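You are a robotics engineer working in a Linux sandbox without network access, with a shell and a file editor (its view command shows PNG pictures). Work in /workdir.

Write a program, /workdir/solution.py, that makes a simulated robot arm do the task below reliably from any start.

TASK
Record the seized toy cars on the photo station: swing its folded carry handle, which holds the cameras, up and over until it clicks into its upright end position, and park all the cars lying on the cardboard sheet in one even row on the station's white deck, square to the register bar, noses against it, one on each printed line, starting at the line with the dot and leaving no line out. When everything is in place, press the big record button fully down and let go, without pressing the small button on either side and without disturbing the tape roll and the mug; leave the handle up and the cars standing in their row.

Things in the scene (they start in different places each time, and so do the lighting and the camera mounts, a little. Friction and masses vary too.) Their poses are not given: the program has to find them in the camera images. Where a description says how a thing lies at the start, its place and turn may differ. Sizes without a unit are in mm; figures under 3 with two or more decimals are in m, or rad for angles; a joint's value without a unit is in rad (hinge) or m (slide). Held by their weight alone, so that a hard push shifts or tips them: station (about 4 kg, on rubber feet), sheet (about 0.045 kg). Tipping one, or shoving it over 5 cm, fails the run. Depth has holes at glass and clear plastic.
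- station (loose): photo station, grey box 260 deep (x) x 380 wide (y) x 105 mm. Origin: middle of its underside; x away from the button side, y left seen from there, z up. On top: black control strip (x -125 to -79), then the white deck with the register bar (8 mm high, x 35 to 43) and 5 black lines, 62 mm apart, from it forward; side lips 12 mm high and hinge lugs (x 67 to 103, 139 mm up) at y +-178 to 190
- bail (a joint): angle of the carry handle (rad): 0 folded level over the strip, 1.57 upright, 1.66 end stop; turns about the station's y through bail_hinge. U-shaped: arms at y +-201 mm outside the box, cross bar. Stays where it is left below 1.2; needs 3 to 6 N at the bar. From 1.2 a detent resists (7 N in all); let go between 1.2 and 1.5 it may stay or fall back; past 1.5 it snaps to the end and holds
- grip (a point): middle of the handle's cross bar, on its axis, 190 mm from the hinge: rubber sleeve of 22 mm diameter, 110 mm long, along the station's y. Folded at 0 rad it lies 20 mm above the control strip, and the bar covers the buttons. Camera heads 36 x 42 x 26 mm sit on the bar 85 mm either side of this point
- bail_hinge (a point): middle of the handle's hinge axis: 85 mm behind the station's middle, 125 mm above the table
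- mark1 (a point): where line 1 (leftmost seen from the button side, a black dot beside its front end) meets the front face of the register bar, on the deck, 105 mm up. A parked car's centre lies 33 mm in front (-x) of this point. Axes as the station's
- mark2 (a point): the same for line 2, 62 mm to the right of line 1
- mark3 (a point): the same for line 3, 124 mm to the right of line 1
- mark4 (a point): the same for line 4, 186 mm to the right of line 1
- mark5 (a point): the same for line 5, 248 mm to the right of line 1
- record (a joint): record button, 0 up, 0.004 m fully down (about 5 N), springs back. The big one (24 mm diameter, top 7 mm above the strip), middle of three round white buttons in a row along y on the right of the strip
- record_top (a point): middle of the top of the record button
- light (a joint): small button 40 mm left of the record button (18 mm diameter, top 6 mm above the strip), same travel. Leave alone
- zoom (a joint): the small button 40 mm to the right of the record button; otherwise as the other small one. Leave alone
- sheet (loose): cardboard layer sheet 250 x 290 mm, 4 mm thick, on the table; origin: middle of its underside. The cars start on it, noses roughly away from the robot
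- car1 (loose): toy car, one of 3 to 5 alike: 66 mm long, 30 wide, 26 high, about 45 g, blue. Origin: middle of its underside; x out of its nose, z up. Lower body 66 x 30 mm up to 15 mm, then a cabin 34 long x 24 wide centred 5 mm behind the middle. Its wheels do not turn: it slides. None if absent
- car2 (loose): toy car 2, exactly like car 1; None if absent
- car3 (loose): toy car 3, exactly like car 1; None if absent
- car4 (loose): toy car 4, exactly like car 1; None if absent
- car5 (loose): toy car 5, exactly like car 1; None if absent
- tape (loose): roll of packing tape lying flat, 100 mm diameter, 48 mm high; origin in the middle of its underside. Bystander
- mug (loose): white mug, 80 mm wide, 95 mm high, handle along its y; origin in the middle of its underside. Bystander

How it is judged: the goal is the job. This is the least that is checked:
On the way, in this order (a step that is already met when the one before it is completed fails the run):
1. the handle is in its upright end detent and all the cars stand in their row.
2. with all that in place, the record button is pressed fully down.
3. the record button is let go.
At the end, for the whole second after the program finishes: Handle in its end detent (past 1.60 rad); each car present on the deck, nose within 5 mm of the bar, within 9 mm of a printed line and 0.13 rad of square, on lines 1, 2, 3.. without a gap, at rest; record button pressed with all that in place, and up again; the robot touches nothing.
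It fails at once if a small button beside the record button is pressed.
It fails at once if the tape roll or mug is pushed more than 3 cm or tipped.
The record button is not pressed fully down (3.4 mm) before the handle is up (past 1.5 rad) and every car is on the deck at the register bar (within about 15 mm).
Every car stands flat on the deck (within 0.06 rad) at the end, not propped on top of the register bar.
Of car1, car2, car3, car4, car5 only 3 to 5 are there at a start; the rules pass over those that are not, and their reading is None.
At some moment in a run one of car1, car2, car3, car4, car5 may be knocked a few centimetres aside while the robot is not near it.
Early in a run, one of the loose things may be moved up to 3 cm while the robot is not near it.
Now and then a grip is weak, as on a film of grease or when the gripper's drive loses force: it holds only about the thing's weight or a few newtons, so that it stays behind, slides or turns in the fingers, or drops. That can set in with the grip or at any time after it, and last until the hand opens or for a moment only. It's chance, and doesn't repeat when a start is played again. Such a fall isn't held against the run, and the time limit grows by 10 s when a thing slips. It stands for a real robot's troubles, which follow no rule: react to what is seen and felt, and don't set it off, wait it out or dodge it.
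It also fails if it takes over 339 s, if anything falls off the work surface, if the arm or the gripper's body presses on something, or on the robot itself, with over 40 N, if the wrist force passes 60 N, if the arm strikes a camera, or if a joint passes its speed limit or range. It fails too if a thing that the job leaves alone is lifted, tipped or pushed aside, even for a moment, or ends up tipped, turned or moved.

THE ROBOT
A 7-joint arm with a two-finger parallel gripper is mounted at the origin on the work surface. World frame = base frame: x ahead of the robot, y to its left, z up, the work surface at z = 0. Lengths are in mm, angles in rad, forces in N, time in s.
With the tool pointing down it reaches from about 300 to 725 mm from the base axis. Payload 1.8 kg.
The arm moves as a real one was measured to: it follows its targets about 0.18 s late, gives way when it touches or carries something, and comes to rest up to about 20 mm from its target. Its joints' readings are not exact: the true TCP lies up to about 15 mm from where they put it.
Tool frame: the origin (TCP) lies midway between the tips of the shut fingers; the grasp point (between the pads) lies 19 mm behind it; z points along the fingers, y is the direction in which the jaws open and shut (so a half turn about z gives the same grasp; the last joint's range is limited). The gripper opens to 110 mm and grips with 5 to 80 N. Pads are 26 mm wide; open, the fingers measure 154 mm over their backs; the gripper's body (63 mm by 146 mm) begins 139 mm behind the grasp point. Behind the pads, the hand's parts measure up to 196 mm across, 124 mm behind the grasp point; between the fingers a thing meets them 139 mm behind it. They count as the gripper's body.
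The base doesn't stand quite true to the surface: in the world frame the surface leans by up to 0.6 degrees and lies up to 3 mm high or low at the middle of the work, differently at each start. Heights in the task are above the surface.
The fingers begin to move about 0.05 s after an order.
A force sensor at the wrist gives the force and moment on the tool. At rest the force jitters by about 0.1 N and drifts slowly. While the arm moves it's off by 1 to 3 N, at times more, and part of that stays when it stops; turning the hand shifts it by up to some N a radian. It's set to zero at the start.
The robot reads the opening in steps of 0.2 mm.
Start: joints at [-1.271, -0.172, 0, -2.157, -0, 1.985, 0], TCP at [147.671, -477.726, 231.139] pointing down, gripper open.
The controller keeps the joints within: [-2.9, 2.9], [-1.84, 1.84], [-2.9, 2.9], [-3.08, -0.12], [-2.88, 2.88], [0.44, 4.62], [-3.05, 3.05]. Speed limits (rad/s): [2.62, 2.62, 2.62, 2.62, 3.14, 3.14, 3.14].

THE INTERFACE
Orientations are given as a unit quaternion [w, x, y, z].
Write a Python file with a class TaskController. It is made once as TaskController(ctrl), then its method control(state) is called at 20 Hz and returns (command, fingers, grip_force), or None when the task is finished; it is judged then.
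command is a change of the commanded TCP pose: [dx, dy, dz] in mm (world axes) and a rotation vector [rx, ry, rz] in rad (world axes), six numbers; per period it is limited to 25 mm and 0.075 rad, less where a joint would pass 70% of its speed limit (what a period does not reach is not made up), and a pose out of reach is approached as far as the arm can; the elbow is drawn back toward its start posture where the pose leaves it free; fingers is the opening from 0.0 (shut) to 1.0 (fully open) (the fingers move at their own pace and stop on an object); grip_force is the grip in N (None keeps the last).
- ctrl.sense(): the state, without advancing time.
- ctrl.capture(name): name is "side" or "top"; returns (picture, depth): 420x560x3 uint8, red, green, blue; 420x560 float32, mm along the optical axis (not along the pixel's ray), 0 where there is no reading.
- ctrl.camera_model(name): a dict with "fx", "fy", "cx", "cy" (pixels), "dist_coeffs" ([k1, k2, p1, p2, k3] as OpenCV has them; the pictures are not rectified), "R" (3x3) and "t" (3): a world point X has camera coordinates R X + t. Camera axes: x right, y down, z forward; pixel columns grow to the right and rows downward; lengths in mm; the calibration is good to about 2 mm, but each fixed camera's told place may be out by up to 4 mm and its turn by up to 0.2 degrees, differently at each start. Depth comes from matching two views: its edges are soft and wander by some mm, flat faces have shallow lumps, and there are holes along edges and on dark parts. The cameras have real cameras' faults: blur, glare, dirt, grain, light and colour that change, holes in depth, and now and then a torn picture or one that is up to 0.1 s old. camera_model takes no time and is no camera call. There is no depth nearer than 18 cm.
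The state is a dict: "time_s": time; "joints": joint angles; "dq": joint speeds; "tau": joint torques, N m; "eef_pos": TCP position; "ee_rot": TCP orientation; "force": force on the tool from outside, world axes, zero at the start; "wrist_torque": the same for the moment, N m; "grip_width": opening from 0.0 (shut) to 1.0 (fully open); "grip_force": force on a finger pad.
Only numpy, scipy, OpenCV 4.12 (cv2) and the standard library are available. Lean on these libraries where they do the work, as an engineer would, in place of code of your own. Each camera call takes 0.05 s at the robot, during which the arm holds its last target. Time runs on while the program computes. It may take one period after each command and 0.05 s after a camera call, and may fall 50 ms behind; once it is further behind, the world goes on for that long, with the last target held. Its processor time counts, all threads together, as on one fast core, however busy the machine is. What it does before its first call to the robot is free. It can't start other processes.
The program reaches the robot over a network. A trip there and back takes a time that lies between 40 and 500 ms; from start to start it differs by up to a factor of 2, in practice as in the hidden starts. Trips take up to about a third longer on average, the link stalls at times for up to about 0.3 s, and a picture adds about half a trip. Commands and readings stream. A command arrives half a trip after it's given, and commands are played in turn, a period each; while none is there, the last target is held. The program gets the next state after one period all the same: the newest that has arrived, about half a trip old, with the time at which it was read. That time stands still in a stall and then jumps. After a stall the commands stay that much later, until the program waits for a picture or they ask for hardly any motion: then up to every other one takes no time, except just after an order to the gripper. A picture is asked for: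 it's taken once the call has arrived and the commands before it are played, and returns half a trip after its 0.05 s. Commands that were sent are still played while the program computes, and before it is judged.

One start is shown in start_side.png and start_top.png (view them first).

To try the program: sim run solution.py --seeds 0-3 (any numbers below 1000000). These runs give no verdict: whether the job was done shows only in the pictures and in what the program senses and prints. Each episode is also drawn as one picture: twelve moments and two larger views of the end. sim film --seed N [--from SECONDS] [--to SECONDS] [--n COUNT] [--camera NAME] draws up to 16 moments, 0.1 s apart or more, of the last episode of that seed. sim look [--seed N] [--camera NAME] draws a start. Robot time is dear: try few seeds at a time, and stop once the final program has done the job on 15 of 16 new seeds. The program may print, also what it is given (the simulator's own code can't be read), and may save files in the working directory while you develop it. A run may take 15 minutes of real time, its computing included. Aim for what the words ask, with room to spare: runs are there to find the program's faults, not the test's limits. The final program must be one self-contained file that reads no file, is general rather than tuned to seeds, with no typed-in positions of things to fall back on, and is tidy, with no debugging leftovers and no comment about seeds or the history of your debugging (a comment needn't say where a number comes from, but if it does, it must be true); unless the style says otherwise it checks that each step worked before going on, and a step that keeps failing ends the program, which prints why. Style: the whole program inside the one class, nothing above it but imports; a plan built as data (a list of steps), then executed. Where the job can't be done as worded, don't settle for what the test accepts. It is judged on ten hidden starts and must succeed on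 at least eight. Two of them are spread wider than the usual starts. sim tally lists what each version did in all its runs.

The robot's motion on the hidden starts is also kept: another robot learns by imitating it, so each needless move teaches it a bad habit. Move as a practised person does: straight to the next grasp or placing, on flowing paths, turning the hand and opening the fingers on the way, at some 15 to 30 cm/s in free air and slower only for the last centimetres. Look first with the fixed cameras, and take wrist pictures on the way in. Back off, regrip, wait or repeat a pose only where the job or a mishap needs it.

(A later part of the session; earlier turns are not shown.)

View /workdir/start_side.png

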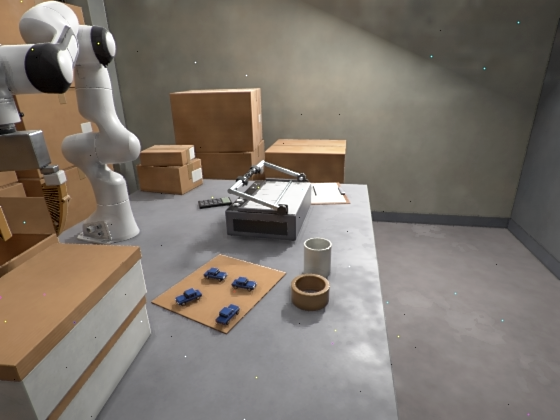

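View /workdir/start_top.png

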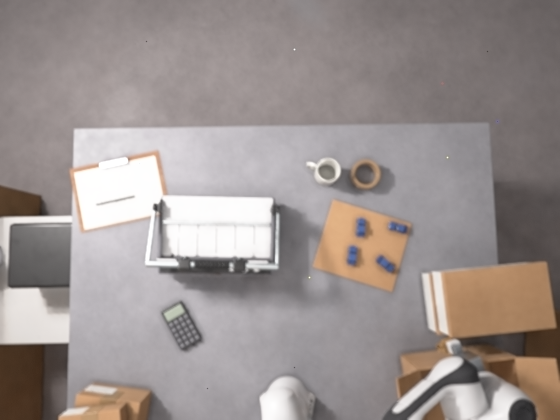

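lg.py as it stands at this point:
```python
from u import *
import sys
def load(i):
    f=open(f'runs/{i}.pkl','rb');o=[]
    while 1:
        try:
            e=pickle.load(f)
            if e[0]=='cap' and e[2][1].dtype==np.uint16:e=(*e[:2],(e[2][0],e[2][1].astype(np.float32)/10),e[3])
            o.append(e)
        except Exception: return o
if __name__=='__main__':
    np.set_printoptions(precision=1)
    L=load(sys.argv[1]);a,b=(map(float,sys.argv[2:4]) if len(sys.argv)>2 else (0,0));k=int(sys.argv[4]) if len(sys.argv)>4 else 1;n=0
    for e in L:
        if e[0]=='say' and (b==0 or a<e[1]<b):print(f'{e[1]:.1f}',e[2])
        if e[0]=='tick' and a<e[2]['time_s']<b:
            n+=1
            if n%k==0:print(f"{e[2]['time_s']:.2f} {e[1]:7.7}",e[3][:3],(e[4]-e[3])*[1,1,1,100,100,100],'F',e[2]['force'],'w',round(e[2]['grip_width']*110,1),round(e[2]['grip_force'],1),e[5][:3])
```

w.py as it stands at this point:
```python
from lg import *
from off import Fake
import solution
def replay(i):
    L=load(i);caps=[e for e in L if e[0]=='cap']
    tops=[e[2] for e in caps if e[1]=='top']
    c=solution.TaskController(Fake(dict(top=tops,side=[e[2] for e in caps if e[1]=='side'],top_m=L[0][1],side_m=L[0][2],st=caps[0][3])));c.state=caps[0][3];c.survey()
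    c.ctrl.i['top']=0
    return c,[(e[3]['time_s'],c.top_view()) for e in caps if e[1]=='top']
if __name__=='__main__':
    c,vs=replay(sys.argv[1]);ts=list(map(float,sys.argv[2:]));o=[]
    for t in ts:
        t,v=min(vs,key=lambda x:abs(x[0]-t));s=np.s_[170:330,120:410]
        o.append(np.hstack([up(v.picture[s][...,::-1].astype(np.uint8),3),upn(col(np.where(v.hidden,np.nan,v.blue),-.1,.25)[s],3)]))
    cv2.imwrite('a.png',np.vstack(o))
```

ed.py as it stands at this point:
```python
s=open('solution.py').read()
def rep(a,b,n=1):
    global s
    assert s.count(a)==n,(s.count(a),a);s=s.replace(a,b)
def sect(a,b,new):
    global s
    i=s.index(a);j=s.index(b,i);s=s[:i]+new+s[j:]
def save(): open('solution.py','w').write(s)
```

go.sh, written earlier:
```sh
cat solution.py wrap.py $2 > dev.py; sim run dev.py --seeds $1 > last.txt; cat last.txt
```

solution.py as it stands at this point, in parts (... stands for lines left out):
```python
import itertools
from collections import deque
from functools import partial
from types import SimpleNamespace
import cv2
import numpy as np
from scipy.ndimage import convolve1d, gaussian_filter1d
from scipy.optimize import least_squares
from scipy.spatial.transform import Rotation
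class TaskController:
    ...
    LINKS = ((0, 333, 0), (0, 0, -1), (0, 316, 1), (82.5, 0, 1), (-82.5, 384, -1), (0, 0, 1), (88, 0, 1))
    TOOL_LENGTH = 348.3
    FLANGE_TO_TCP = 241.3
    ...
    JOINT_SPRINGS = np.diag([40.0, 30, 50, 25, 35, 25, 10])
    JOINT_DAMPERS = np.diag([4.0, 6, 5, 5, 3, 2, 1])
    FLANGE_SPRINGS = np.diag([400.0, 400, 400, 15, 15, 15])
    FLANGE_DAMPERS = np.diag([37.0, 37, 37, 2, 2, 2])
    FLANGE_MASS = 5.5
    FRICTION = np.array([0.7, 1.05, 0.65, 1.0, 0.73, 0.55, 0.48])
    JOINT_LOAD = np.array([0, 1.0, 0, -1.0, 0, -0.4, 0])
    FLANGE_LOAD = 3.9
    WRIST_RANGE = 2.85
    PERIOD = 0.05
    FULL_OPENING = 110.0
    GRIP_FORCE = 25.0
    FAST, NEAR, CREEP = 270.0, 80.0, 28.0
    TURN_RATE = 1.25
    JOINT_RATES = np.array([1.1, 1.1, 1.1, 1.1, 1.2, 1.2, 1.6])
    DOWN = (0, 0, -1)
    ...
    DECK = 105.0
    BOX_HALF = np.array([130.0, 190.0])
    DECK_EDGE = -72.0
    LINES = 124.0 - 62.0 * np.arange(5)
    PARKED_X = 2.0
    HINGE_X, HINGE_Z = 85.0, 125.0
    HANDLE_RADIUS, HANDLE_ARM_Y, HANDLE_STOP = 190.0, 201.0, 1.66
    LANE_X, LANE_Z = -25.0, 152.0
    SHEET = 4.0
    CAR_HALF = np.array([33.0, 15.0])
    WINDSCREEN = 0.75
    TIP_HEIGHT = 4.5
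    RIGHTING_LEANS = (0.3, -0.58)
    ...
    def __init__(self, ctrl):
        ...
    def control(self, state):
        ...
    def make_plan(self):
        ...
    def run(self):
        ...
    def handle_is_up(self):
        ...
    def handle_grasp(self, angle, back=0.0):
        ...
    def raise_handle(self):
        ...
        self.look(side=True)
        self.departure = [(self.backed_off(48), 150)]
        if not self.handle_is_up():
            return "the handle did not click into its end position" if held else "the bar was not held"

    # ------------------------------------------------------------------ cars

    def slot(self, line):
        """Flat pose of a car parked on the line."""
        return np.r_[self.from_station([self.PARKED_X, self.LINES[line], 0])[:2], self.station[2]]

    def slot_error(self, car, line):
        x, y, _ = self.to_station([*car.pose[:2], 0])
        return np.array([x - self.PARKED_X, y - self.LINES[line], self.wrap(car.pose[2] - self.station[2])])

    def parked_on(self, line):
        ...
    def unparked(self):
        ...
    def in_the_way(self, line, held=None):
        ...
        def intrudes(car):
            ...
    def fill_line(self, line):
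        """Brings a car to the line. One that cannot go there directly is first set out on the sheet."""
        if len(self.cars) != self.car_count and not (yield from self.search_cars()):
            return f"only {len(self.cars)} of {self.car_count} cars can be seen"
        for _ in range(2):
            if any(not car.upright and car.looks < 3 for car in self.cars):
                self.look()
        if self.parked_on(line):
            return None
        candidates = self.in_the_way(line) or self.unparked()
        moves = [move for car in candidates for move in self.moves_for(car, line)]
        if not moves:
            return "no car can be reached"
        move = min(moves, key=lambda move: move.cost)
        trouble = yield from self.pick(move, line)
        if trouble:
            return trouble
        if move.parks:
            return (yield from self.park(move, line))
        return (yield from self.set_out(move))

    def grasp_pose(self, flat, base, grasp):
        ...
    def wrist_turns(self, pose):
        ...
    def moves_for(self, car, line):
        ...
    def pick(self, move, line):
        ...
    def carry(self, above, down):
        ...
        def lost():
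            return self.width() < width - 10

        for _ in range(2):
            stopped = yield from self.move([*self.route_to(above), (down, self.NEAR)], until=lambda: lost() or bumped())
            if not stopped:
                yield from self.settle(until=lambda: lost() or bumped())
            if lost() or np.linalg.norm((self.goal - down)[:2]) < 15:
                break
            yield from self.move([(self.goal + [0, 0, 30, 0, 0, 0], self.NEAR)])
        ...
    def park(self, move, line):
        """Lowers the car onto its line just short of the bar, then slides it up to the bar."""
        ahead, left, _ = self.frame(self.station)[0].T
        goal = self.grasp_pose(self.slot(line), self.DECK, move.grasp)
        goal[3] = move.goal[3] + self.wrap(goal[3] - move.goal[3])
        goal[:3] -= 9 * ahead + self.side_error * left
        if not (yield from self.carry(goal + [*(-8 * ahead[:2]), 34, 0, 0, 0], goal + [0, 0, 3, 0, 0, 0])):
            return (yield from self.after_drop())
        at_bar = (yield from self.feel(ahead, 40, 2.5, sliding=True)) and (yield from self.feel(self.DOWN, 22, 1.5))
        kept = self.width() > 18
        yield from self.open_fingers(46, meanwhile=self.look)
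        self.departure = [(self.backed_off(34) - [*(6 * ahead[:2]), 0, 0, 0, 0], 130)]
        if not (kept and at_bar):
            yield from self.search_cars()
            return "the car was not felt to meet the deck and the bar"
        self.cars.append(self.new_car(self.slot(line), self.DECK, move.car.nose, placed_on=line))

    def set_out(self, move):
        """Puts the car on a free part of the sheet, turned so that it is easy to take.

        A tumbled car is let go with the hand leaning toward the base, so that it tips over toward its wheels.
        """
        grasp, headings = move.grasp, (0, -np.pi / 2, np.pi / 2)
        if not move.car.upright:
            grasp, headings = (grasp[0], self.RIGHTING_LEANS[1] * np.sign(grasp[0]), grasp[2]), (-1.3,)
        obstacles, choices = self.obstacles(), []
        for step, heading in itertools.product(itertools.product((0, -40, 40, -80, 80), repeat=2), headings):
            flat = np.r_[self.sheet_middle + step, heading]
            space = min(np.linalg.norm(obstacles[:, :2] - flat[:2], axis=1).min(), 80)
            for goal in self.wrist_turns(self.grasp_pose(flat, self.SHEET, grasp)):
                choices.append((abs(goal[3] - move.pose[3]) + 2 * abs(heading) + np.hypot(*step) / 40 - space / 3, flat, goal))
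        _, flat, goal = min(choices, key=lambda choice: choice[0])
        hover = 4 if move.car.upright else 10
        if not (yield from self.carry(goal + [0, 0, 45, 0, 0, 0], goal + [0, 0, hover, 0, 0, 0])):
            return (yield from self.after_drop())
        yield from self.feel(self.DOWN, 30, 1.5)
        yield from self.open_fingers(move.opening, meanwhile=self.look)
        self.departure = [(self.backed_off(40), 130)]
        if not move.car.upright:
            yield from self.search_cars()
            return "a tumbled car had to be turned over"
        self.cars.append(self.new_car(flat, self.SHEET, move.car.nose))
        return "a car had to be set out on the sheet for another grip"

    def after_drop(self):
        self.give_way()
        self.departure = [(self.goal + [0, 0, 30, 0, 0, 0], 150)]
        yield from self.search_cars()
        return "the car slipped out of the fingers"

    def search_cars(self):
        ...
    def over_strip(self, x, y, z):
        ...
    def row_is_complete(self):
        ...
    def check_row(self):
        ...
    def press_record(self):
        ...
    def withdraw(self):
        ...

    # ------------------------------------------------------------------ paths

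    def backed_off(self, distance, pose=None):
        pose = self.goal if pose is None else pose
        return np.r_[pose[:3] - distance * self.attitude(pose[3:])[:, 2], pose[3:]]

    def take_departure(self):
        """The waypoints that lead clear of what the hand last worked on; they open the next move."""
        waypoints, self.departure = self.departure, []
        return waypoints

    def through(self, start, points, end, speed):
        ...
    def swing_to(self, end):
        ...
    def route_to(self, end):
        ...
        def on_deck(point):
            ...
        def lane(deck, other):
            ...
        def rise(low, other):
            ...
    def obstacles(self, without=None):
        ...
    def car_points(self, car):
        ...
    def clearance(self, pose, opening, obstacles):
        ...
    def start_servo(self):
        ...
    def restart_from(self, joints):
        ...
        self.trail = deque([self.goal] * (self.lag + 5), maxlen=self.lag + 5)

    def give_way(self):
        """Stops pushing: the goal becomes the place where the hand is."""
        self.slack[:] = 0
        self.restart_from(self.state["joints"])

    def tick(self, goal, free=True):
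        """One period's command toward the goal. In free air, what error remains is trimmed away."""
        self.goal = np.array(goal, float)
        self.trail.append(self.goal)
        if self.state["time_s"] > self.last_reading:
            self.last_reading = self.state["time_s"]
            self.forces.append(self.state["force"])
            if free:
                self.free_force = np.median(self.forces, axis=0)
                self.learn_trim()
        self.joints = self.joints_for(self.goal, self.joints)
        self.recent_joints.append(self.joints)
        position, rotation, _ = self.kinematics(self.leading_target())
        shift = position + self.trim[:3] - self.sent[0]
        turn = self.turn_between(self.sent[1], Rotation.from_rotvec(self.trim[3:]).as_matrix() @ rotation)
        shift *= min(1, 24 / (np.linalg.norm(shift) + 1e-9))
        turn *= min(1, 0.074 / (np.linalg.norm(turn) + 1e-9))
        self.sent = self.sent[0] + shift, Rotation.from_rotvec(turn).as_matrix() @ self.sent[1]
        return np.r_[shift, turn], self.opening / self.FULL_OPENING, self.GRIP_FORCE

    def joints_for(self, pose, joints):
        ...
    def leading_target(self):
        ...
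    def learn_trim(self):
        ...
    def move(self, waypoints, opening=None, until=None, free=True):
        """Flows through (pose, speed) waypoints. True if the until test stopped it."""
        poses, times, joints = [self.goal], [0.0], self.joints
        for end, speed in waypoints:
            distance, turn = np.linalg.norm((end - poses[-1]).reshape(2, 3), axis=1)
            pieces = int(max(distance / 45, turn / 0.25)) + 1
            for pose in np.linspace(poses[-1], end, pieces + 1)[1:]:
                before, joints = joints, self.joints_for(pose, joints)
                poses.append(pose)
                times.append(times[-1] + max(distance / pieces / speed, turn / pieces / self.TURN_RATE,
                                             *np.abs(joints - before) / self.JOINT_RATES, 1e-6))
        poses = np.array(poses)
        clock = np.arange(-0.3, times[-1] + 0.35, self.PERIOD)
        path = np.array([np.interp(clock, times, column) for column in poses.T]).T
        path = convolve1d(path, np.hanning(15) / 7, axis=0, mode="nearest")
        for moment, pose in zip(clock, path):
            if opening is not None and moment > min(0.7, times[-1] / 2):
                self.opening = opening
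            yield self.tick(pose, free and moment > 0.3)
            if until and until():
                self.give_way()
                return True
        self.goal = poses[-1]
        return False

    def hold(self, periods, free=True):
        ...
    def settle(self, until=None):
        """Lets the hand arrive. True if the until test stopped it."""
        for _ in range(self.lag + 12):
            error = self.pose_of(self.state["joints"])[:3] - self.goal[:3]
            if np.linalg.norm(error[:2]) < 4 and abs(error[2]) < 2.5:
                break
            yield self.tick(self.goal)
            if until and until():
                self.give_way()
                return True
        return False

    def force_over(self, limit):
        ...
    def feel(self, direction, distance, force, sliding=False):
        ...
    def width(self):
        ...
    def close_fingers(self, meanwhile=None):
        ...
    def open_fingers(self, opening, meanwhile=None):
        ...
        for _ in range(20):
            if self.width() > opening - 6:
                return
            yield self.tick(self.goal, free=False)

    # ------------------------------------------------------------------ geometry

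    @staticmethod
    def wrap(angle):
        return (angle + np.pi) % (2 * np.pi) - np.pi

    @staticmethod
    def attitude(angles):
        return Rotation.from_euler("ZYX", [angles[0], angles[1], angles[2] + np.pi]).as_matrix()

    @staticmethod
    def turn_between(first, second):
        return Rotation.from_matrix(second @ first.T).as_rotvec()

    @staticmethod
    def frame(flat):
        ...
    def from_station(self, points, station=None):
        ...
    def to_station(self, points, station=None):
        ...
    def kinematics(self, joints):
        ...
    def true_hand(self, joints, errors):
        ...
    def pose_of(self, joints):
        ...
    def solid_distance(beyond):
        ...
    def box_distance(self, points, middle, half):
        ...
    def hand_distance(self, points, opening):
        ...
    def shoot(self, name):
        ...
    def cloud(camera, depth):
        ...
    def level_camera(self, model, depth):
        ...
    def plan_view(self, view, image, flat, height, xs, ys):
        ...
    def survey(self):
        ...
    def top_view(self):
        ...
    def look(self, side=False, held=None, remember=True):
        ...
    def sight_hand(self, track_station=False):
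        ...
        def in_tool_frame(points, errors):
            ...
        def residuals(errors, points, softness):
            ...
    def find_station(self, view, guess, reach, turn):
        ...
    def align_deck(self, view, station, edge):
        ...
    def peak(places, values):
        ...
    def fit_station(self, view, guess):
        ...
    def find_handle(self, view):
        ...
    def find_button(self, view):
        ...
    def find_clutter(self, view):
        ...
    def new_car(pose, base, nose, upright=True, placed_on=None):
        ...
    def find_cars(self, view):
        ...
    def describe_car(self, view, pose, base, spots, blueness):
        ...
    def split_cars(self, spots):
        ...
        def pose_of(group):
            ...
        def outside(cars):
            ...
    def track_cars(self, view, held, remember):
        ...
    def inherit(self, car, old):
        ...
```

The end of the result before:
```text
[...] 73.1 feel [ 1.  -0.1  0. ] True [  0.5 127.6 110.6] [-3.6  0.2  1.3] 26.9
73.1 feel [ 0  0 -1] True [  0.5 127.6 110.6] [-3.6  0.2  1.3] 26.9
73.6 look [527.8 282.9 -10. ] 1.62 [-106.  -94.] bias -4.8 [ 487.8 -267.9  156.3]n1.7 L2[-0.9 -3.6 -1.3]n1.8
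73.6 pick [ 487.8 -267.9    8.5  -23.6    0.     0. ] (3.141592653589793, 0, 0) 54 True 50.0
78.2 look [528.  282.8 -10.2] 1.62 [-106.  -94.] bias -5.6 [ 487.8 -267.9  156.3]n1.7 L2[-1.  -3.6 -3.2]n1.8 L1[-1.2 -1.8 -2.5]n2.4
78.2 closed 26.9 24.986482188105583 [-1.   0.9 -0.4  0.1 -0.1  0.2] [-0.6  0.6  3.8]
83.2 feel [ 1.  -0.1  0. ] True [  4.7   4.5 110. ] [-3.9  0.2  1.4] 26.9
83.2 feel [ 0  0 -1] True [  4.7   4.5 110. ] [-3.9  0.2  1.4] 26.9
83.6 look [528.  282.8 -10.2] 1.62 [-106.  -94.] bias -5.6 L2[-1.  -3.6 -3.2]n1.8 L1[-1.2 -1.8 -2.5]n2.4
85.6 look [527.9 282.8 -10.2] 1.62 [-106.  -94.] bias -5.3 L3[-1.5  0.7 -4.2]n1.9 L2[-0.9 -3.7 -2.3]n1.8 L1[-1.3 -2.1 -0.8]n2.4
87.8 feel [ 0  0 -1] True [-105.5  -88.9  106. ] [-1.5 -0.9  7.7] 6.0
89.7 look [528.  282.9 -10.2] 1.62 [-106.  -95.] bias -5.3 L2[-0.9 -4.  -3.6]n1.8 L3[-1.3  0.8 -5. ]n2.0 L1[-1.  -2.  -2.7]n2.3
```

```bash
cd /workdir; python3 lg.py 35107 36.5 38 2; python3 lg.py 35107 29 32 2; python3 lg.py 35107 63.5 65.5 2; sim film --seed 2 --from 29 --to 32.5 --n 12 --camera side; ls -t pics | head -2
```

```text
36.6 look [528.  282.8 -10.5] 1.62 [-106.  -95.] bias -2.5 [ 505.5 -183.9  171.7]n1.8TUMBLED [628.5 -93.7 279. ]n1.9 [ 487.3 -267.7  154.7]n1.7
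36.6 closed 63.0 24.994047292275354 [-2.2 -0.8 -0.5 -0.2 -1.  -0.4] [-0.2 -0.7  1.3]
36.74 move    [ 505.9 -181.5   15. ] [-2.2 -0.6 -0.8 -0.2 -1.  -0.4] F [-0.  -0.5  0.7] w 61.2 18.7 [ 1.7  1.2 -0.2]
36.84 move    [ 505.8 -182.3   16.8] [-2.   0.2 -2.6 -0.2 -1.  -0.4] F [-0.4 -0.2  0.2] w 64.5 3.2 [ 1.7  1.2 -0.2]
36.94 move    [ 505.4 -184.6   21.7] [-1.7  2.6 -7.4 -0.2 -0.9 -0.4] F [-0.  -0.5  0.3] w 64.7 3.0 [ 1.7  1.2 -0.2]
37.04 move    [ 505.  -188.3   30.2] [ -1.3   6.2 -15.9  -0.7  -0.6  -0.4] F [-0.2 -0.4  0.3] w 64.7 3.0 [ 1.7  1.2 -0.2]
37.14 move    [ 504.9 -191.9   41.3] [ -0.9   9.6 -26.5  -2.9   0.6  -0.4] F [ 0.1  0.2 -1.1] w 64.5 3.0 [ 1.7  1.2 -0.2]
37.24 move    [ 505.5 -193.7   53.3] [ -0.2  10.7 -34.1  -7.5   3.7  -0.1] F [-0.4  0.2 -1.4] w 63.0 2.9 [ 1.7  1.2 -0.2]
37.34 move    [ 506.1 -183.9   23.2] [ 0.9 -1.3  5.   0.5 -0.1  0.1] F [-0.4  0.8 -0.7] w 32.9 1.9 [ 1.7  1.2 -0.2]
37.44 move    [ 506.1 -183.9   24.2] [ 1.6 -4.2 16.4  2.9 -1.1  0.2] F [-0.9 -0.9 -1. ] w 8.2 0.0 [ 1.7  1.2 -0.2]
37.54 move    [ 506.1 -183.9   27.7] [ 2.9 -6.3 25.   5.9 -2.9  0.5] F [1.  0.3 3.7] w 1.0 0.0 [ 1.7  1.2 -0.2]
37.64 move    [ 505.1 -183.6   35.6] [ 6.8 -2.4 16.9  3.8 -1.6  1.2] F [ 0.7 -0.1  2.2] w 0.5 0.0 [ 1.7  1.2 -0.2]
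37.74 move    [ 501.6 -182.3   48.6] [ 6.1  0.7 -6.3 -1.2  0.7  0.2] F [-0.3  0.4 -1.8] w 0.5 0.0 [ 1.7  1.2 -0.2]
37.84 move    [ 493.9 -179.5   66. ] [  9.5  -0.2 -29.5  -8.    3.3  -0.9] F [-0.3  0.  -1.6] w 0.5 0.0 [ 1.7  1.2 -0.2]
37.94 move    [ 482.2 -175.2   85.9] [ 21.8  -5.3 -47.6 -16.8   5.9  -0.6] F [-0.4 -0.3 -0.7] w 0.5 0.0 [ 1.7  1.2 -0.2]
29.08 move    [ 567.8 -109.    37. ] [-1.7 -0.9 20.4  0.2  1.1  0.3] F [-0.1 -0.4 -0.6] w 63.7 25.0 [ 1.9 -0.9 -0.2]
29.18 move    [ 567.8 -109.    31.5] [-0.5  0.5 19.6  0.2  0.2  0.3] F [-0.5  0.2  0.3] w 63.7 25.0 [ 2.  -0.9 -0.2]
29.28 move    [ 567.8 -109.    28.3] [ 0.   0.8 15.5  0.2 -0.1  0.3] F [-0.4  0.4 -0.6] w 63.7 25.0 [ 2.  -1.  -0.2]
29.38 move    [ 567.8 -109.    26.9] [ 0.1  0.2  9.3  0.2 -0.1  0.2] F [ 0.2 -0.3 -0.5] w 63.7 25.0 [ 2.  -1.  -0.2]
29.48 move    [ 567.8 -109.    26.6] [ 0.1 -0.2  3.2  0.2  0.1  0.2] F [ 0.4 -0.2 -0.6] w 63.7 25.0 [ 2.  -1.  -0.2]
29.58 feel    [ 567.8 -109.    26.1] [ 0.1 -0.4 -0.5  0.1  0.2  0.3] F [-0.1 -0.  -0.8] w 63.7 25.0 [ 2.  -1.  -0.2]
29.68 feel    [ 567.8 -109.    23.8] [ 0.1 -0.3  0.1  0.1  0.3  0.3] F [-0.3  0.2 -0.7] w 63.7 25.0 [ 2.  -1.  -0.2]
29.78 feel    [ 567.8 -109.    21. ] [ 0.2 -0.3  2.7  0.   0.3  0.4] F [-0.2  0.2 -0.4] w 63.7 25.0 [ 2.  -1.  -0.2]
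29.88 feel    [ 567.8 -109.    18.2] [ 0.1 -0.3  5.4 -0.   0.2  0.4] F [-0.2 -0.  -0.2] w 63.7 25.0 [ 2.  -1.  -0.2]
29.98 feel    [ 567.8 -109.    15.4] [-0.3 -0.2  7.  -0.1  0.1  0.4] F [-0.3 -0.3 -0.4] w 63.7 25.0 [ 2.  -1.  -0.2]
30.08 feel    [ 567.8 -109.    12.6] [-0.4 -0.1  7.8 -0.   0.   0.3] F [-0.4 -0.2 -0.5] w 63.7 25.0 [ 2.  -1.  -0.2]
30.18 feel    [ 567.8 -109.     9.8] [-0.4 -0.   7.9 -0.  -0.   0.3] F [-0.4  0.6 -0.4] w 63.7 25.0 [ 2.  -1.  -0.2]
30.3 feel [ 0  0 -1] True [  80.2 -385.4   14.7] [-0.7  0.3  2.1] 63.7
30.28 hold    [ 567.8 -109.     8.4] [-0.5  0.1  6.3 -0.   0.   0.3] F [-0.7  0.3  2.1] w 63.7 25.0 [ 2.  -1.  -0.2]
30.38 hold    [ 568.1 -109.    14.3] [ 0.9 -0.1  0.2  0.  -0.3 -0.1] F [-0.8 -0.1  2. ] w 63.7 25.0 [ 2.  -1.  -0.2]
30.7 look [528.1 282.7 -10.5] 1.62 [-106.  -95.] bias -2.5 [ 487.7 -267.9  155.4]n1.7 [ 502.  -184.9 -168.4]n1.4 [ 570.  -107.2  105.5]n0.0TUMBLED
30.72 move    [ 568.1 -109.    14.3] [ 2.  -1.2 -1.1  0.2 -0.7 -0.4] F [-0.5 -0.1  0.1] w 87.9 0.0 [ 2.  -1.  -0.2]
30.82 move    [ 567.7 -109.1   15. ] [ 2.4 -1.2 -1.8  0.3 -0.6 -0.4] F [-0.2  0.1  0.2] w 88.1 0.0 [ 2.  -1.  -0.2]
30.92 move    [ 566.  -109.6   17.5] [ 4.1 -0.7 -4.4  0.3 -0.6 -0.5] F [-0.1  0.1  0.1] w 88.1 0.0 [ 2.  -1.  -0.2]
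31.02 move    [ 562.6 -110.5   22.9] [ 7.5  0.3 -9.8  0.4 -0.6 -0.5] F [-0.2  0.1 -0.1] w 88.1 0.0 [ 2.  -1.  -0.2]
31.12 move    [ 557.3 -111.8   31.2] [ 12.3   1.1 -17.7   0.3  -0.5  -0.3] F [ 0.3 -0.1 -0.2] w 88.1 0.0 [ 2.  -1.  -0.2]
31.22 move    [ 550.8 -112.8   41.1] [ 17.    1.8 -25.5   0.5  -0.7  -0. ] F [ 0.3 -0.  -0.6] w 88.1 0.0 [ 2.  -1.  -0.2]
31.32 move    [ 543.7 -113.    51.4] [ 20.6   1.  -30.8   1.3  -1.6   0.1] F [ 0.3 -0.9 -0.2] w 88.1 0.0 [ 2.  -0.9 -0.2]
31.42 move    [ 536.5 -112.2   61.3] [ 22.8  -1.1 -32.6   2.4  -3.1   0.1] F [-0.5 -0.9  0.3] w 88.1 0.0 [ 1.9 -0.8 -0.2]
31.52 move    [ 529.5 -110.8   70.8] [ 23.8  -3.3 -31.4   3.6  -4.7   0.2] F [-0.  -0.2 -0.2] w 88.1 0.0 [ 1.9 -0.6 -0.2]
31.62 move    [ 522.6 -109.1   79.8] [ 23.9  -4.5 -28.8   4.3  -5.9   0.5] F [-0.2 -1.1  0.1] w 88.1 0.0 [ 1.7 -0.6 -0.3]
31.72 move    [ 515.9 -107.6   88.6] [ 23.1  -5.9 -26.5   4.5  -6.5   0.5] F [-0.2  0.   0.5] w 88.1 0.0 [ 1.6 -0.5 -0.4]
31.82 move    [ 509.  -105.9   97.8] [ 22.5  -6.9 -25.6   4.5  -6.5   0.4] F [ 0.6 -1.1  0.4] w 88.1 0.0 [ 1.5 -0.4 -0.6]
31.92 move    [ 500.9 -104.   108.3] [ 23.3  -6.8 -27.    4.8  -6.7   0.2] F [ 0.1  0.5 -0.1] w 84.9 0.0 [ 1.3 -0.2 -0.7]
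63.59 move    [ 484.8 -128.8   78. ] [-4.8 55.  48.9 -1.4 -0.7  0.4] F [0.4 0.7 0.4] w 62.7 25.0 [ 0.4  1.8 -0.2]
63.69 move    [ 485.  -139.4   61.2] [-4.5 45.4 52.6 -1.2 -0.9  0.5] F [0.2 0.1 0.9] w 62.7 25.0 [ 0.4  1.8 -0.2]
63.79 move    [ 485.2 -145.5   48.2] [-3.3 33.9 48.7 -0.8 -0.9  0.4] F [-0.5  0.3 -1. ] w 62.7 25.0 [ 0.4  1.8 -0.2]
63.89 move    [ 485.2 -147.8   38.2] [-1.7 21.8 39.5 -0.4 -0.8  0.2] F [-0.2  0.5 -0.4] w 62.7 25.0 [ 0.4  1.8 -0.2]
63.99 move    [ 485.3 -148.2   30. ] [-0.7 11.6 29.7  0.  -0.7  0.2] F [-0.1 -0.7 -0.9] w 62.7 25.0 [ 0.4  1.7 -0.1]
64.09 move    [ 485.3 -148.2   22.9] [-0.7  5.1 22.   0.3 -0.5  0.4] F [-0.5 -1.1 -1. ] w 62.7 25.0 [ 0.4  1.4 -0. ]
64.19 move    [ 485.3 -148.2   17.4] [-1.1  2.1 16.6  0.3 -0.4  0.6] F [-0.6  0.  -1.4] w 62.7 25.0 [ 0.5  1.3 -0. ]
64.29 move    [ 485.3 -148.2   14.1] [-1.7  1.2 11.8  0.2 -0.4  0.7] F [ 0.1  0.5 -1.3] w 62.7 25.0 [ 0.6  1.2 -0. ]
64.39 move    [ 485.3 -148.2   12.8] [-1.9  1.   7.1  0.2 -0.3  0.6] F [-0.3  0.1 -0.8] w 62.7 25.0 [ 0.8  1.1 -0. ]
64.49 move    [ 485.3 -148.2   12.5] [-1.8  0.9  2.9  0.1 -0.3  0.5] F [-0.2  0.3 -0.9] w 62.7 25.0 [ 0.9  1.  -0. ]
64.59 feel    [ 485.3 -148.2   12. ] [-1.6  0.8  0.6  0.1 -0.3  0.3] F [-0.3  0.2 -0.8] w 62.7 25.0 [ 1.  1. -0.]
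64.69 feel    [ 485.3 -148.2    9.7] [-1.6  0.9  1.6  0.1 -0.3  0.3] F [-0.2  0.5 -0.8] w 62.7 25.0 [ 1.  1. -0.]
64.79 feel    [ 485.3 -148.2    6.9] [-1.6  1.   4.1  0.1 -0.4  0.2] F [-0.2  0.4 -0.4] w 62.7 25.0 [ 1.  1. -0.]
64.89 feel    [ 485.3 -148.2    4.1] [-1.9  1.4  6.3  0.1 -0.5  0.3] F [-0.   0.3 -0. ] w 62.7 25.0 [ 1.  1. -0.]
64.99 feel    [ 485.3 -148.2    1.3] [-2.3  1.7  7.5  0.  -0.5  0.3] F [-0.4  0.6 -0.7] w 62.7 25.0 [ 1.  1. -0.]
65.1 feel [ 0  0 -1] True [  -2.5 -431.9    6.5] [-3.   1.3  7.3] 62.7
65.09 hold    [ 485.3 -148.2   -0.1] [-2.1  1.6  6.6  0.  -0.5  0.2] F [-3.   1.3  7.3] w 62.7 25.0 [ 1.  1. -0.]
65.19 hold    [ 483.2 -146.6    6.4] [ 0.2 -0.1 -0.  -0.  -0.  -0.1] F [-3.5  1.2  7.3] w 62.7 25.0 [ 1.  1. -0.]
65.5 look [527.9 282.8 -10. ] 1.62 [-106.  -94.] bias -4.8 L2[-0.5 -3.9 -3.5]n1.7 [ 487.3 -267.8  153.9]n1.8
65.5 pick [ 484.2 -148.2    8.5    0.     0.     0. ] (0, 0, 0) 54 True 51.1
picture: /workdir/pics/part_0_2.png
part_0_2.png
film_21_2.png
```

```bash
cd /workdir; python3 - <<'E'
from w import *
c,vs=replay(35107);o=[]
for t in(23.6,30.7,33.8,39.8):
    t,v=min(vs,key=lambda x:abs(x[0]-t));o.append(up(v.picture[205:285,285:385,::-1].clip(0,255).astype(np.uint8)*2,5))
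cv2.imwrite('a.png',np.hstack(o))
E
```

View /workdir/pics/part_0_2.png

View /workdir/a.png

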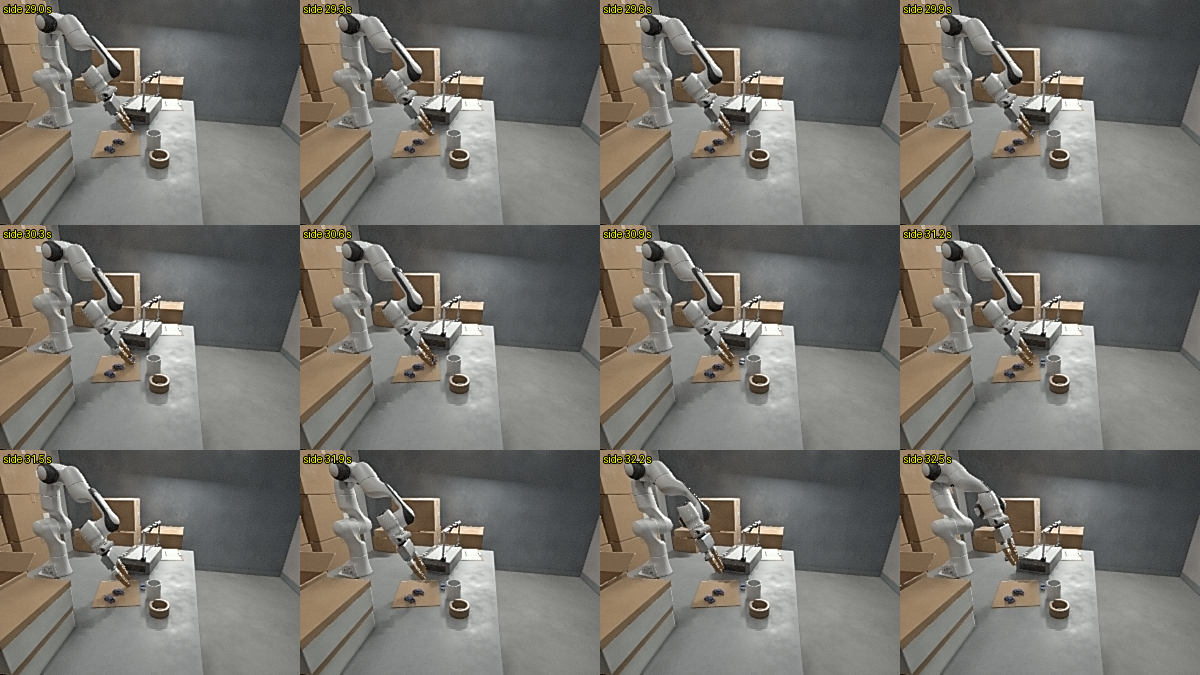

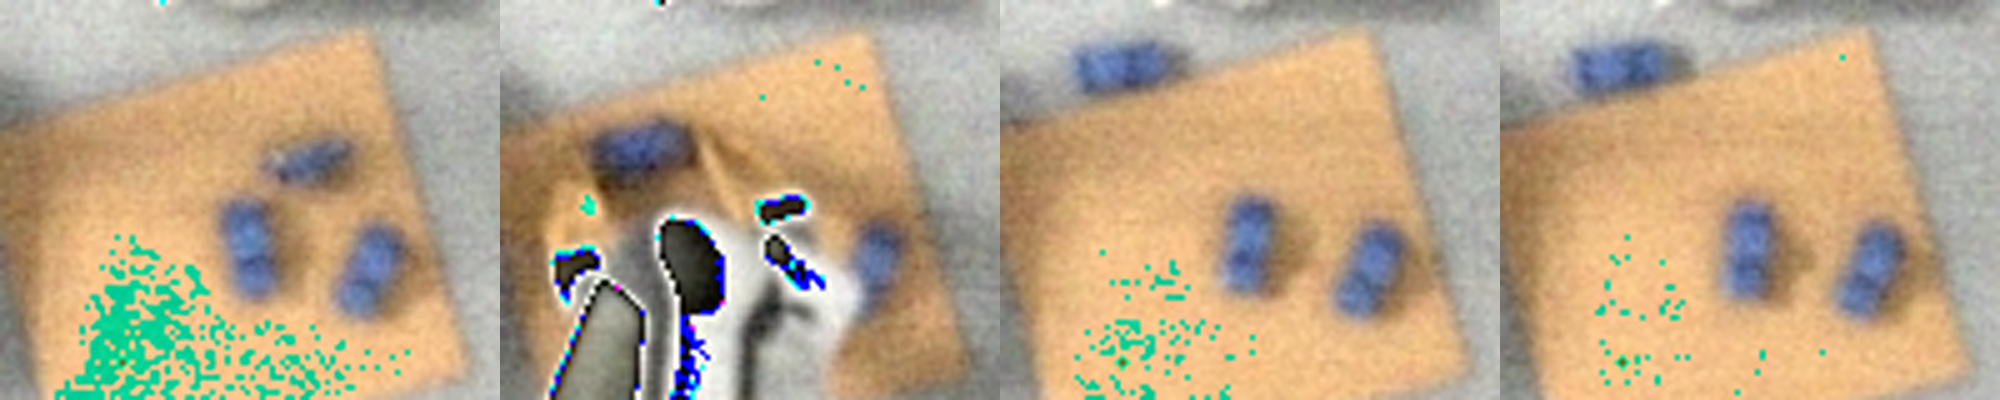

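```bash
cd /workdir; python3 - <<'E'
from ed import *
import ed
sect("    def set_out(","    def after_drop",'''    def set_out(self, move, line):
        """Puts the car down where it is easy to take: well short of the bar on its line, or on the sheet.

        A tumbled car is let go with the hand leaning toward the base, so that it tips over toward its wheels.
        """
        car, grasp, headings = move.car, move.grasp, (0, -np.pi / 2, np.pi / 2)
        if not car.upright:
            grasp, headings = (grasp[0], self.RIGHTING_LEANS[1] * np.sign(grasp[0]), grasp[2]), (-1.3,)
        places = [(np.r_[self.sheet_middle + step, heading], self.SHEET, 5 + np.hypot(*step) / 40 + 2 * abs(heading))
                  for step in itertools.product((0, -40, 40, -80, 80), repeat=2) for heading in headings]
        if car.upright and not self.in_the_way(line):
            places.append((self.slot(line, short=24), self.DECK, 0))
        obstacles, choices = self.obstacles(), []
        for flat, base, cost in places:
            space = np.linalg.norm(obstacles[:, :2] - flat[:2], axis=1).min()
            for goal in self.wrist_turns(self.grasp_pose(flat, base, grasp)):
                crowding = (base == self.SHEET) * max(0, 80 - space) / 4 + 5 * max(0, 6 - self.clearance(goal, move.opening, obstacles))
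                choices.append((cost + crowding + abs(goal[3] - move.pose[3]), flat, base, goal))
        if not choices:
            choices = [(0, car.pose, car.base, move.pose)]
        _, flat, base, goal = min(choices, key=lambda choice: choice[0])
        if not (yield from self.carry(self.raised(goal, 45), self.raised(goal, 4 if car.upright else 8))):
            return (yield from self.after_drop())
        yield from self.feel(self.DOWN, 30, 1.5)
        yield from self.release(self.new_car(flat, base, car.nose, car.upright), move.opening)
        self.departure = [(self.backed_off(40), 130)]
        if car.upright:
            return "a car had to be set down for another grip"
        yield from self.search_cars()
        return "a tumbled car had to be turned over"

    def release(self, car, opening):
        """Lets go of the car, and looks at the sheet meanwhile."""
        self.cars.append(car)
        yield from self.open_fingers(opening, meanwhile=partial(self.look, held=car))

''')
rep("return (yield from self.set_out(move))","return (yield from self.set_out(move, line))")
rep('''One that cannot go there directly is first set out on the sheet."""''','''One that cannot go there directly is first set out for a better grip."""''')
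rep('''    def slot(self, line):
        """Flat pose of a car parked on the line."""
        return np.r_[self.from_station([self.PARKED_X, ''','''    def slot(self, line, short=0.0):
        """Flat pose of a car on the line, at the bar or short of it."""
        return np.r_[self.from_station([self.PARKED_X - short, ''')
sect("        ahead, left, _ = self.frame","    def set_out(",'''        ahead, left, _ = self.frame(self.station)[0].T

        def over_line(short, height):
            pose = self.grasp_pose(self.slot(line, short), self.DECK + height, move.grasp)
            pose[:3] -= self.side_error * left
            pose[3] = move.goal[3] + self.wrap(pose[3] - move.goal[3])
            return pose

        if not (yield from self.carry(over_line(17, 34), over_line(9, 3))):
            return (yield from self.after_drop())
        seated = (yield from self.feel(ahead, 40, 2.5, sliding=True)) and (yield from self.feel(self.DOWN, 22, 1.5))
        seated = seated and self.width() > 18
        yield from self.release(self.new_car(self.slot(line), self.DECK, move.car.nose, placed_on=line), 46)
        self.departure = [(self.backed_off(34) - np.r_[6 * ahead, 0, 0, 0], 130)]
        if not seated:
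            yield from self.search_cars()
            return "the car was not felt to meet the deck and the bar"

''')
rep('''        self.give_way()
        self.departure = [(self.goal + [0, 0, 30, 0, 0, 0], 150)]''','''        self.departure = [(self.raised(self.goal, 30), 150)]''')
rep("(self.goal + [0, 0, 30, 0, 0, 0], self.NEAR)","(self.raised(self.goal, 30), self.NEAR)")
rep('''    def take_departure''','''    @staticmethod
    def raised(pose, height):
        return pose + (0, 0, height, 0, 0, 0)

    def take_departure''')
rep('''            if until and until():
                self.give_way()
''','''            if until and until():
                self.halt()
''',2)
rep('''    def tick(self''','''    def halt(self):
        """Breaks off a move; if the hand is pressing on something, it gives way."""
        if np.linalg.norm(self.state["force"] - self.free_force) > 5:
            self.give_way()
        else:
            self.restart_from(self.joints)

    def tick(self''')
save()
E
cat > summ.py <<'E'
from lg import *
import re
for i in sys.argv[1:]:
    L=load(i);S=[e for e in L if e[0]=='say'];print('==',i,S[0][2][:60])
    weak=[e[2]['time_s'] for e in L if e[0]=='tick' and e[1] in('move','feel','settle') and e[6]==0 and e[2]['grip_force']<18]
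    if weak: print('   weak',round(weak[0],1),round(weak[-1],1),len(weak))
    print('   sight',[e[2].split('] [')[0][6:] for e in S if e[2].startswith('sight')])
    print('   picks',[e[2].split(') ')[-1] if 'True' in e[2] and ' 54 ' in e[2] else e[2] for e in S if e[2].startswith('pick')])
    print('   feel',[re.findall(r'\[(.*?)\]',e[2])[1] for e in S if e[2].startswith('feel')][::2])
    print('   end',[e[2] for e in S if e[2].startswith('look')][-1])
E
sh go.sh 4-11 | grep -v -e drawn; python3 summ.py $(grep -oP 'ID \K\d+' last.txt)
```

```text
seed 4: ran (53.2 s, 0.23 s of it while the program computed)
  peaks (forces smoothed over 0.04 s; joint_speed as a share of its limit): {'wrist_N': 14.66, 'joint_speed': 0.5}
  printed:
    ID 66948
    Done: handle up, 4 cars parked, record pressed.
seed 5: ran (64.32 s, 0.68 s of it while the program computed)
  peaks (forces smoothed over 0.04 s; joint_speed as a share of its limit): {'wrist_N': 14.72, 'joint_speed': 0.36}
  printed:
    ID 35450
    Done: handle up, 5 cars parked, record pressed.
seed 6: ran (124.39 s, 1.28 s of it while the program computed)
  peaks (forces smoothed over 0.04 s; joint_speed as a share of its limit): {'wrist_N': 16.44, 'joint_speed': 0.48}
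  printed:
    ID 43824
    36.6 s, park a car on line 1: another car has come onto the line.
    45.7 s, park a car on line 3: a car had to be set down for another grip.
    66.7 s, park a car on line 1: the fingers met something on the way down.
    74.4 s, park a car on line 1: the car was not between the fingers.
    86.3 s, park a car on line 1: a tumbled car had to be turned over.
    92.1 s, park a car on line 1: a car had to be set down for another grip.
    107.3 s, park a car on line 2: the fingers met something on the way down.
    Done: handle up, 3 cars parked, record pressed.
seed 7: ran (47.97 s, 0.39 s of it while the program computed)
  peaks (forces smoothed over 0.04 s; joint_speed as a share of its limit): {'wrist_N': 16.83, 'joint_speed': 0.52}
  printed:
    ID 26051
    Done: handle up, 3 cars parked, record pressed.
seed 8: ran (4.33 s, 0.23 s of it while the program computed)
  peaks (forces smoothed over 0.04 s; joint_speed as a share of its limit): {'wrist_N': 0.05, 'joint_speed': 0.0}
  printed:
    ID 15203
    Giving up: the station, its handle and 3 to 5 cars were not found in the pictures.
seed 9: ran (107.17 s, 0.89 s of it while the program computed)
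  peaks (forces smoothed over 0.04 s; joint_speed as a share of its limit): {'wrist_N': 14.67, 'joint_speed': 0.45}
  printed:
    ID 75178
    27.7 s, park a car on line 1: the car slipped out of the fingers.
    48.8 s, park a car on line 1: the car was not between the fingers.
    54.5 s, park a car on line 1: a car had to be set down for another grip.
    61.2 s, park a car on line 1: the car slipped out of the fingers.
    90.1 s, park a car on line 4: a car had to be set down for another grip.
    Giving up: could not park a car on line 1: it did not stay done.
seed 10: ran (48.85 s, 0.36 s of it while the program computed)
  peaks (forces smoothed over 0.04 s; joint_speed as a share of its limit): {'wrist_N': 13.57, 'joint_speed': 0.41}
  printed:
    ID 32095
    Done: handle up, 3 cars parked, record pressed.
seed 11: ran (147.48 s, 1.12 s of it while the program computed)
  peaks (forces smoothed over 0.04 s; joint_speed as a share of its limit): {'wrist_N': 14.4, 'joint_speed': 0.52}
  printed:
    ID 69758
    38.4 s, park a car on line 1: another car has come onto the line.
    76.9 s, park a car on line 4: the car slipped out of the fingers.
    109.8 s, check the row: the row is not in order.
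    131.5 s, park a car on line 1: only 4 of 5 cars can be seen.
    146.1 s, withdraw: the row was disturbed.
    Giving up: could not park a car on line 1: it did not stay done.
8 run
== 66948 survey [547.2 219.2 -10. ] 0.09100029296171747 lag 4 [ 542.5
   weak 15.4 40.1 48
   sight ['[-9.  12.8 -2.3 -0.6  2.2 -1.8', '[-2.5  0.5 -3.3  0.3  0.6  0.3']
   picks ['54 True 20.0', '54 True 41.9', '54 True 50.0', '54 True 16.9']
   feel [' -1.7 126.6 109.6', '  1.6  63.9 108.4', '  6.    1.7 108.7', '  3.2 -59.6 108.8', '-103.2  -90.9  108.1']
   end look [566.7 210.1 -10.7] 1.62 [-106.  -94.] bias -2.2 L4[-0.3  1.  -1.8]n2.0 L2[-0.5 -0.6  1.8]n1.8 L3[-0.4 -0.8  1.1]n1.9 L1[-1.  -0.6  0.7]n1.5
== 35450 survey [612.4 108.8  -5.5] 0.31354193650700257 lag 5 [ 582.2
   weak 14.9 50.9 7
   sight ['[-7.5 14.  -1.6 -0.9  3.3 -1.1', '[ 0.4  1.  -0.6  0.8  0.7 -0.5']
   picks ['54 True 24.0', '54 True 61.5', '54 True 11.4', '54 True 94.6', '54 True 50.0']
   feel [' -2.5 125.9 110.3', ' -5.9  68.2 115.2', '  5.5   4.1 109.9', '  8.9 -57.6 109.2', '   9.2 -120.   109.5', '-102.3  -90.2  108.2']
   end look [613.9 108.1  -6.2] 1.62 [-105.  -95.] bias -4.5 L5[ 0.5  0.4 -0.3]n1.7 L3[-1.  -0.6 -0. ]n1.7 L2[-1.4  2.2 -0.7]n1.5 L4[-0.4  0.9 -2.3]n1.7 L1[-2.6 -3.7  1.7]n1.7
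== 43824 survey [543.2 182.1  -3. ] 0.14822741745974838 lag 6 [ 666.9
   weak 16.2 112.7 111
   sight ['[-10.4   7.6  -1.6   0.5   0.7  -0.9', '[-0.6  2.6 -1.9 -0.2  1.1 -0.2']
   picks ['54 True 17.1', '54 True 89.2', '54 True 19.7', 'pick [ 667.3 -222.     8.5 -117.8    0.     0. ] (1.5707963267948966, 0, 0) 88 False 32.5', '54 True 7.6', '54 True 15.5', 'pick [550.9 306.6 109.5 170.    0.    0. ] (3.141592653589793, 0, 0) 46 True 9.1', 'pick [536.6 260.  113.6  -0.  -17.1   0. ] (-1.5707963267948966, np.float64(-0.3), 0) 88 False 5.3', 'pick [562.8 257.  109.5   0.3   0.    0. ] (1.5707963267948966, np.float64(0.0), 0) 78 False 4.0', 'pick [ 598.5 -284.1    8.5  -72.6    0.     0. ] (-1.5707963267948966, 0, 0) 88 False 7.5', 'pick [550.6 322.3 109.5  -6.7   0.    0. ] (0, 0, 0) 40 True 7.8', '54 True 67.5', 'pick [ 625.7 -310.1    8.5   10.     0.     0. ] (0, 0, 12) 40 True 4.4']
   feel ['  1.2 125.6 111. ', '  2.8  65.1 110.3', '-21.4   1.  109.1', '-13.2 120.9 134.4', '  0.6   3.5 109.8', '  80.  -511.9   31.2', '  4.7 126.9 107.8', ' 13.3  65.4 113.8']
   end look [544.2 182.2  -3.2] 1.62 [-105.  -95.] bias -3.4 L1[ 0.4 -0.6 -1.6]n1.7 L3[ 0.8  0.9 -3.1]n1.7 L2[ 0.5  0.5 -3. ]n1.5
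== 26051 survey [580.8 209.2  -7. ] 0.05568389583844346 lag 5 [ 544.1
   weak 16.0 34.8 3
   sight ['[-7.6  5.6 -0.9  0.1  0.8 -0.9', '[ 1.   2.  -1.3 -0.2  0.   0.8']
   picks ['54 True 22.9', '54 True 48.4', '54 True 16.7']
   feel ['  0.8 125.5 108.6', '  2.8  64.4 109.9', '  6.3   2.3 109.1', '-103.   -90.8  108.9']
   end look [581.9 209.2  -6.2] 1.62 [-105.  -94.] bias -3.4 L1[ 0.5 -1.7 -0.2]n1.7 L2[-0.2 -0.2 -0.4]n1.4 L3[-0.   0.6 -1.2]n1.9
== 15203 survey [599.3 148.3   5. ] 0.3199748978743162 lag 5 [ 548.9 
   sight []
   picks []
   feel []
Traceback (most recent call last):
  File "/workdir/summ.py", line 10, in <module>
    print('   end',[e[2] for e in S if e[2].startswith('look')][-1])
                   ~~~~~~~~~~~~~~~~~~~~~~~~~~~~~~~~~~~~~~~~~~~~^^^^
IndexError: list index out of range
```

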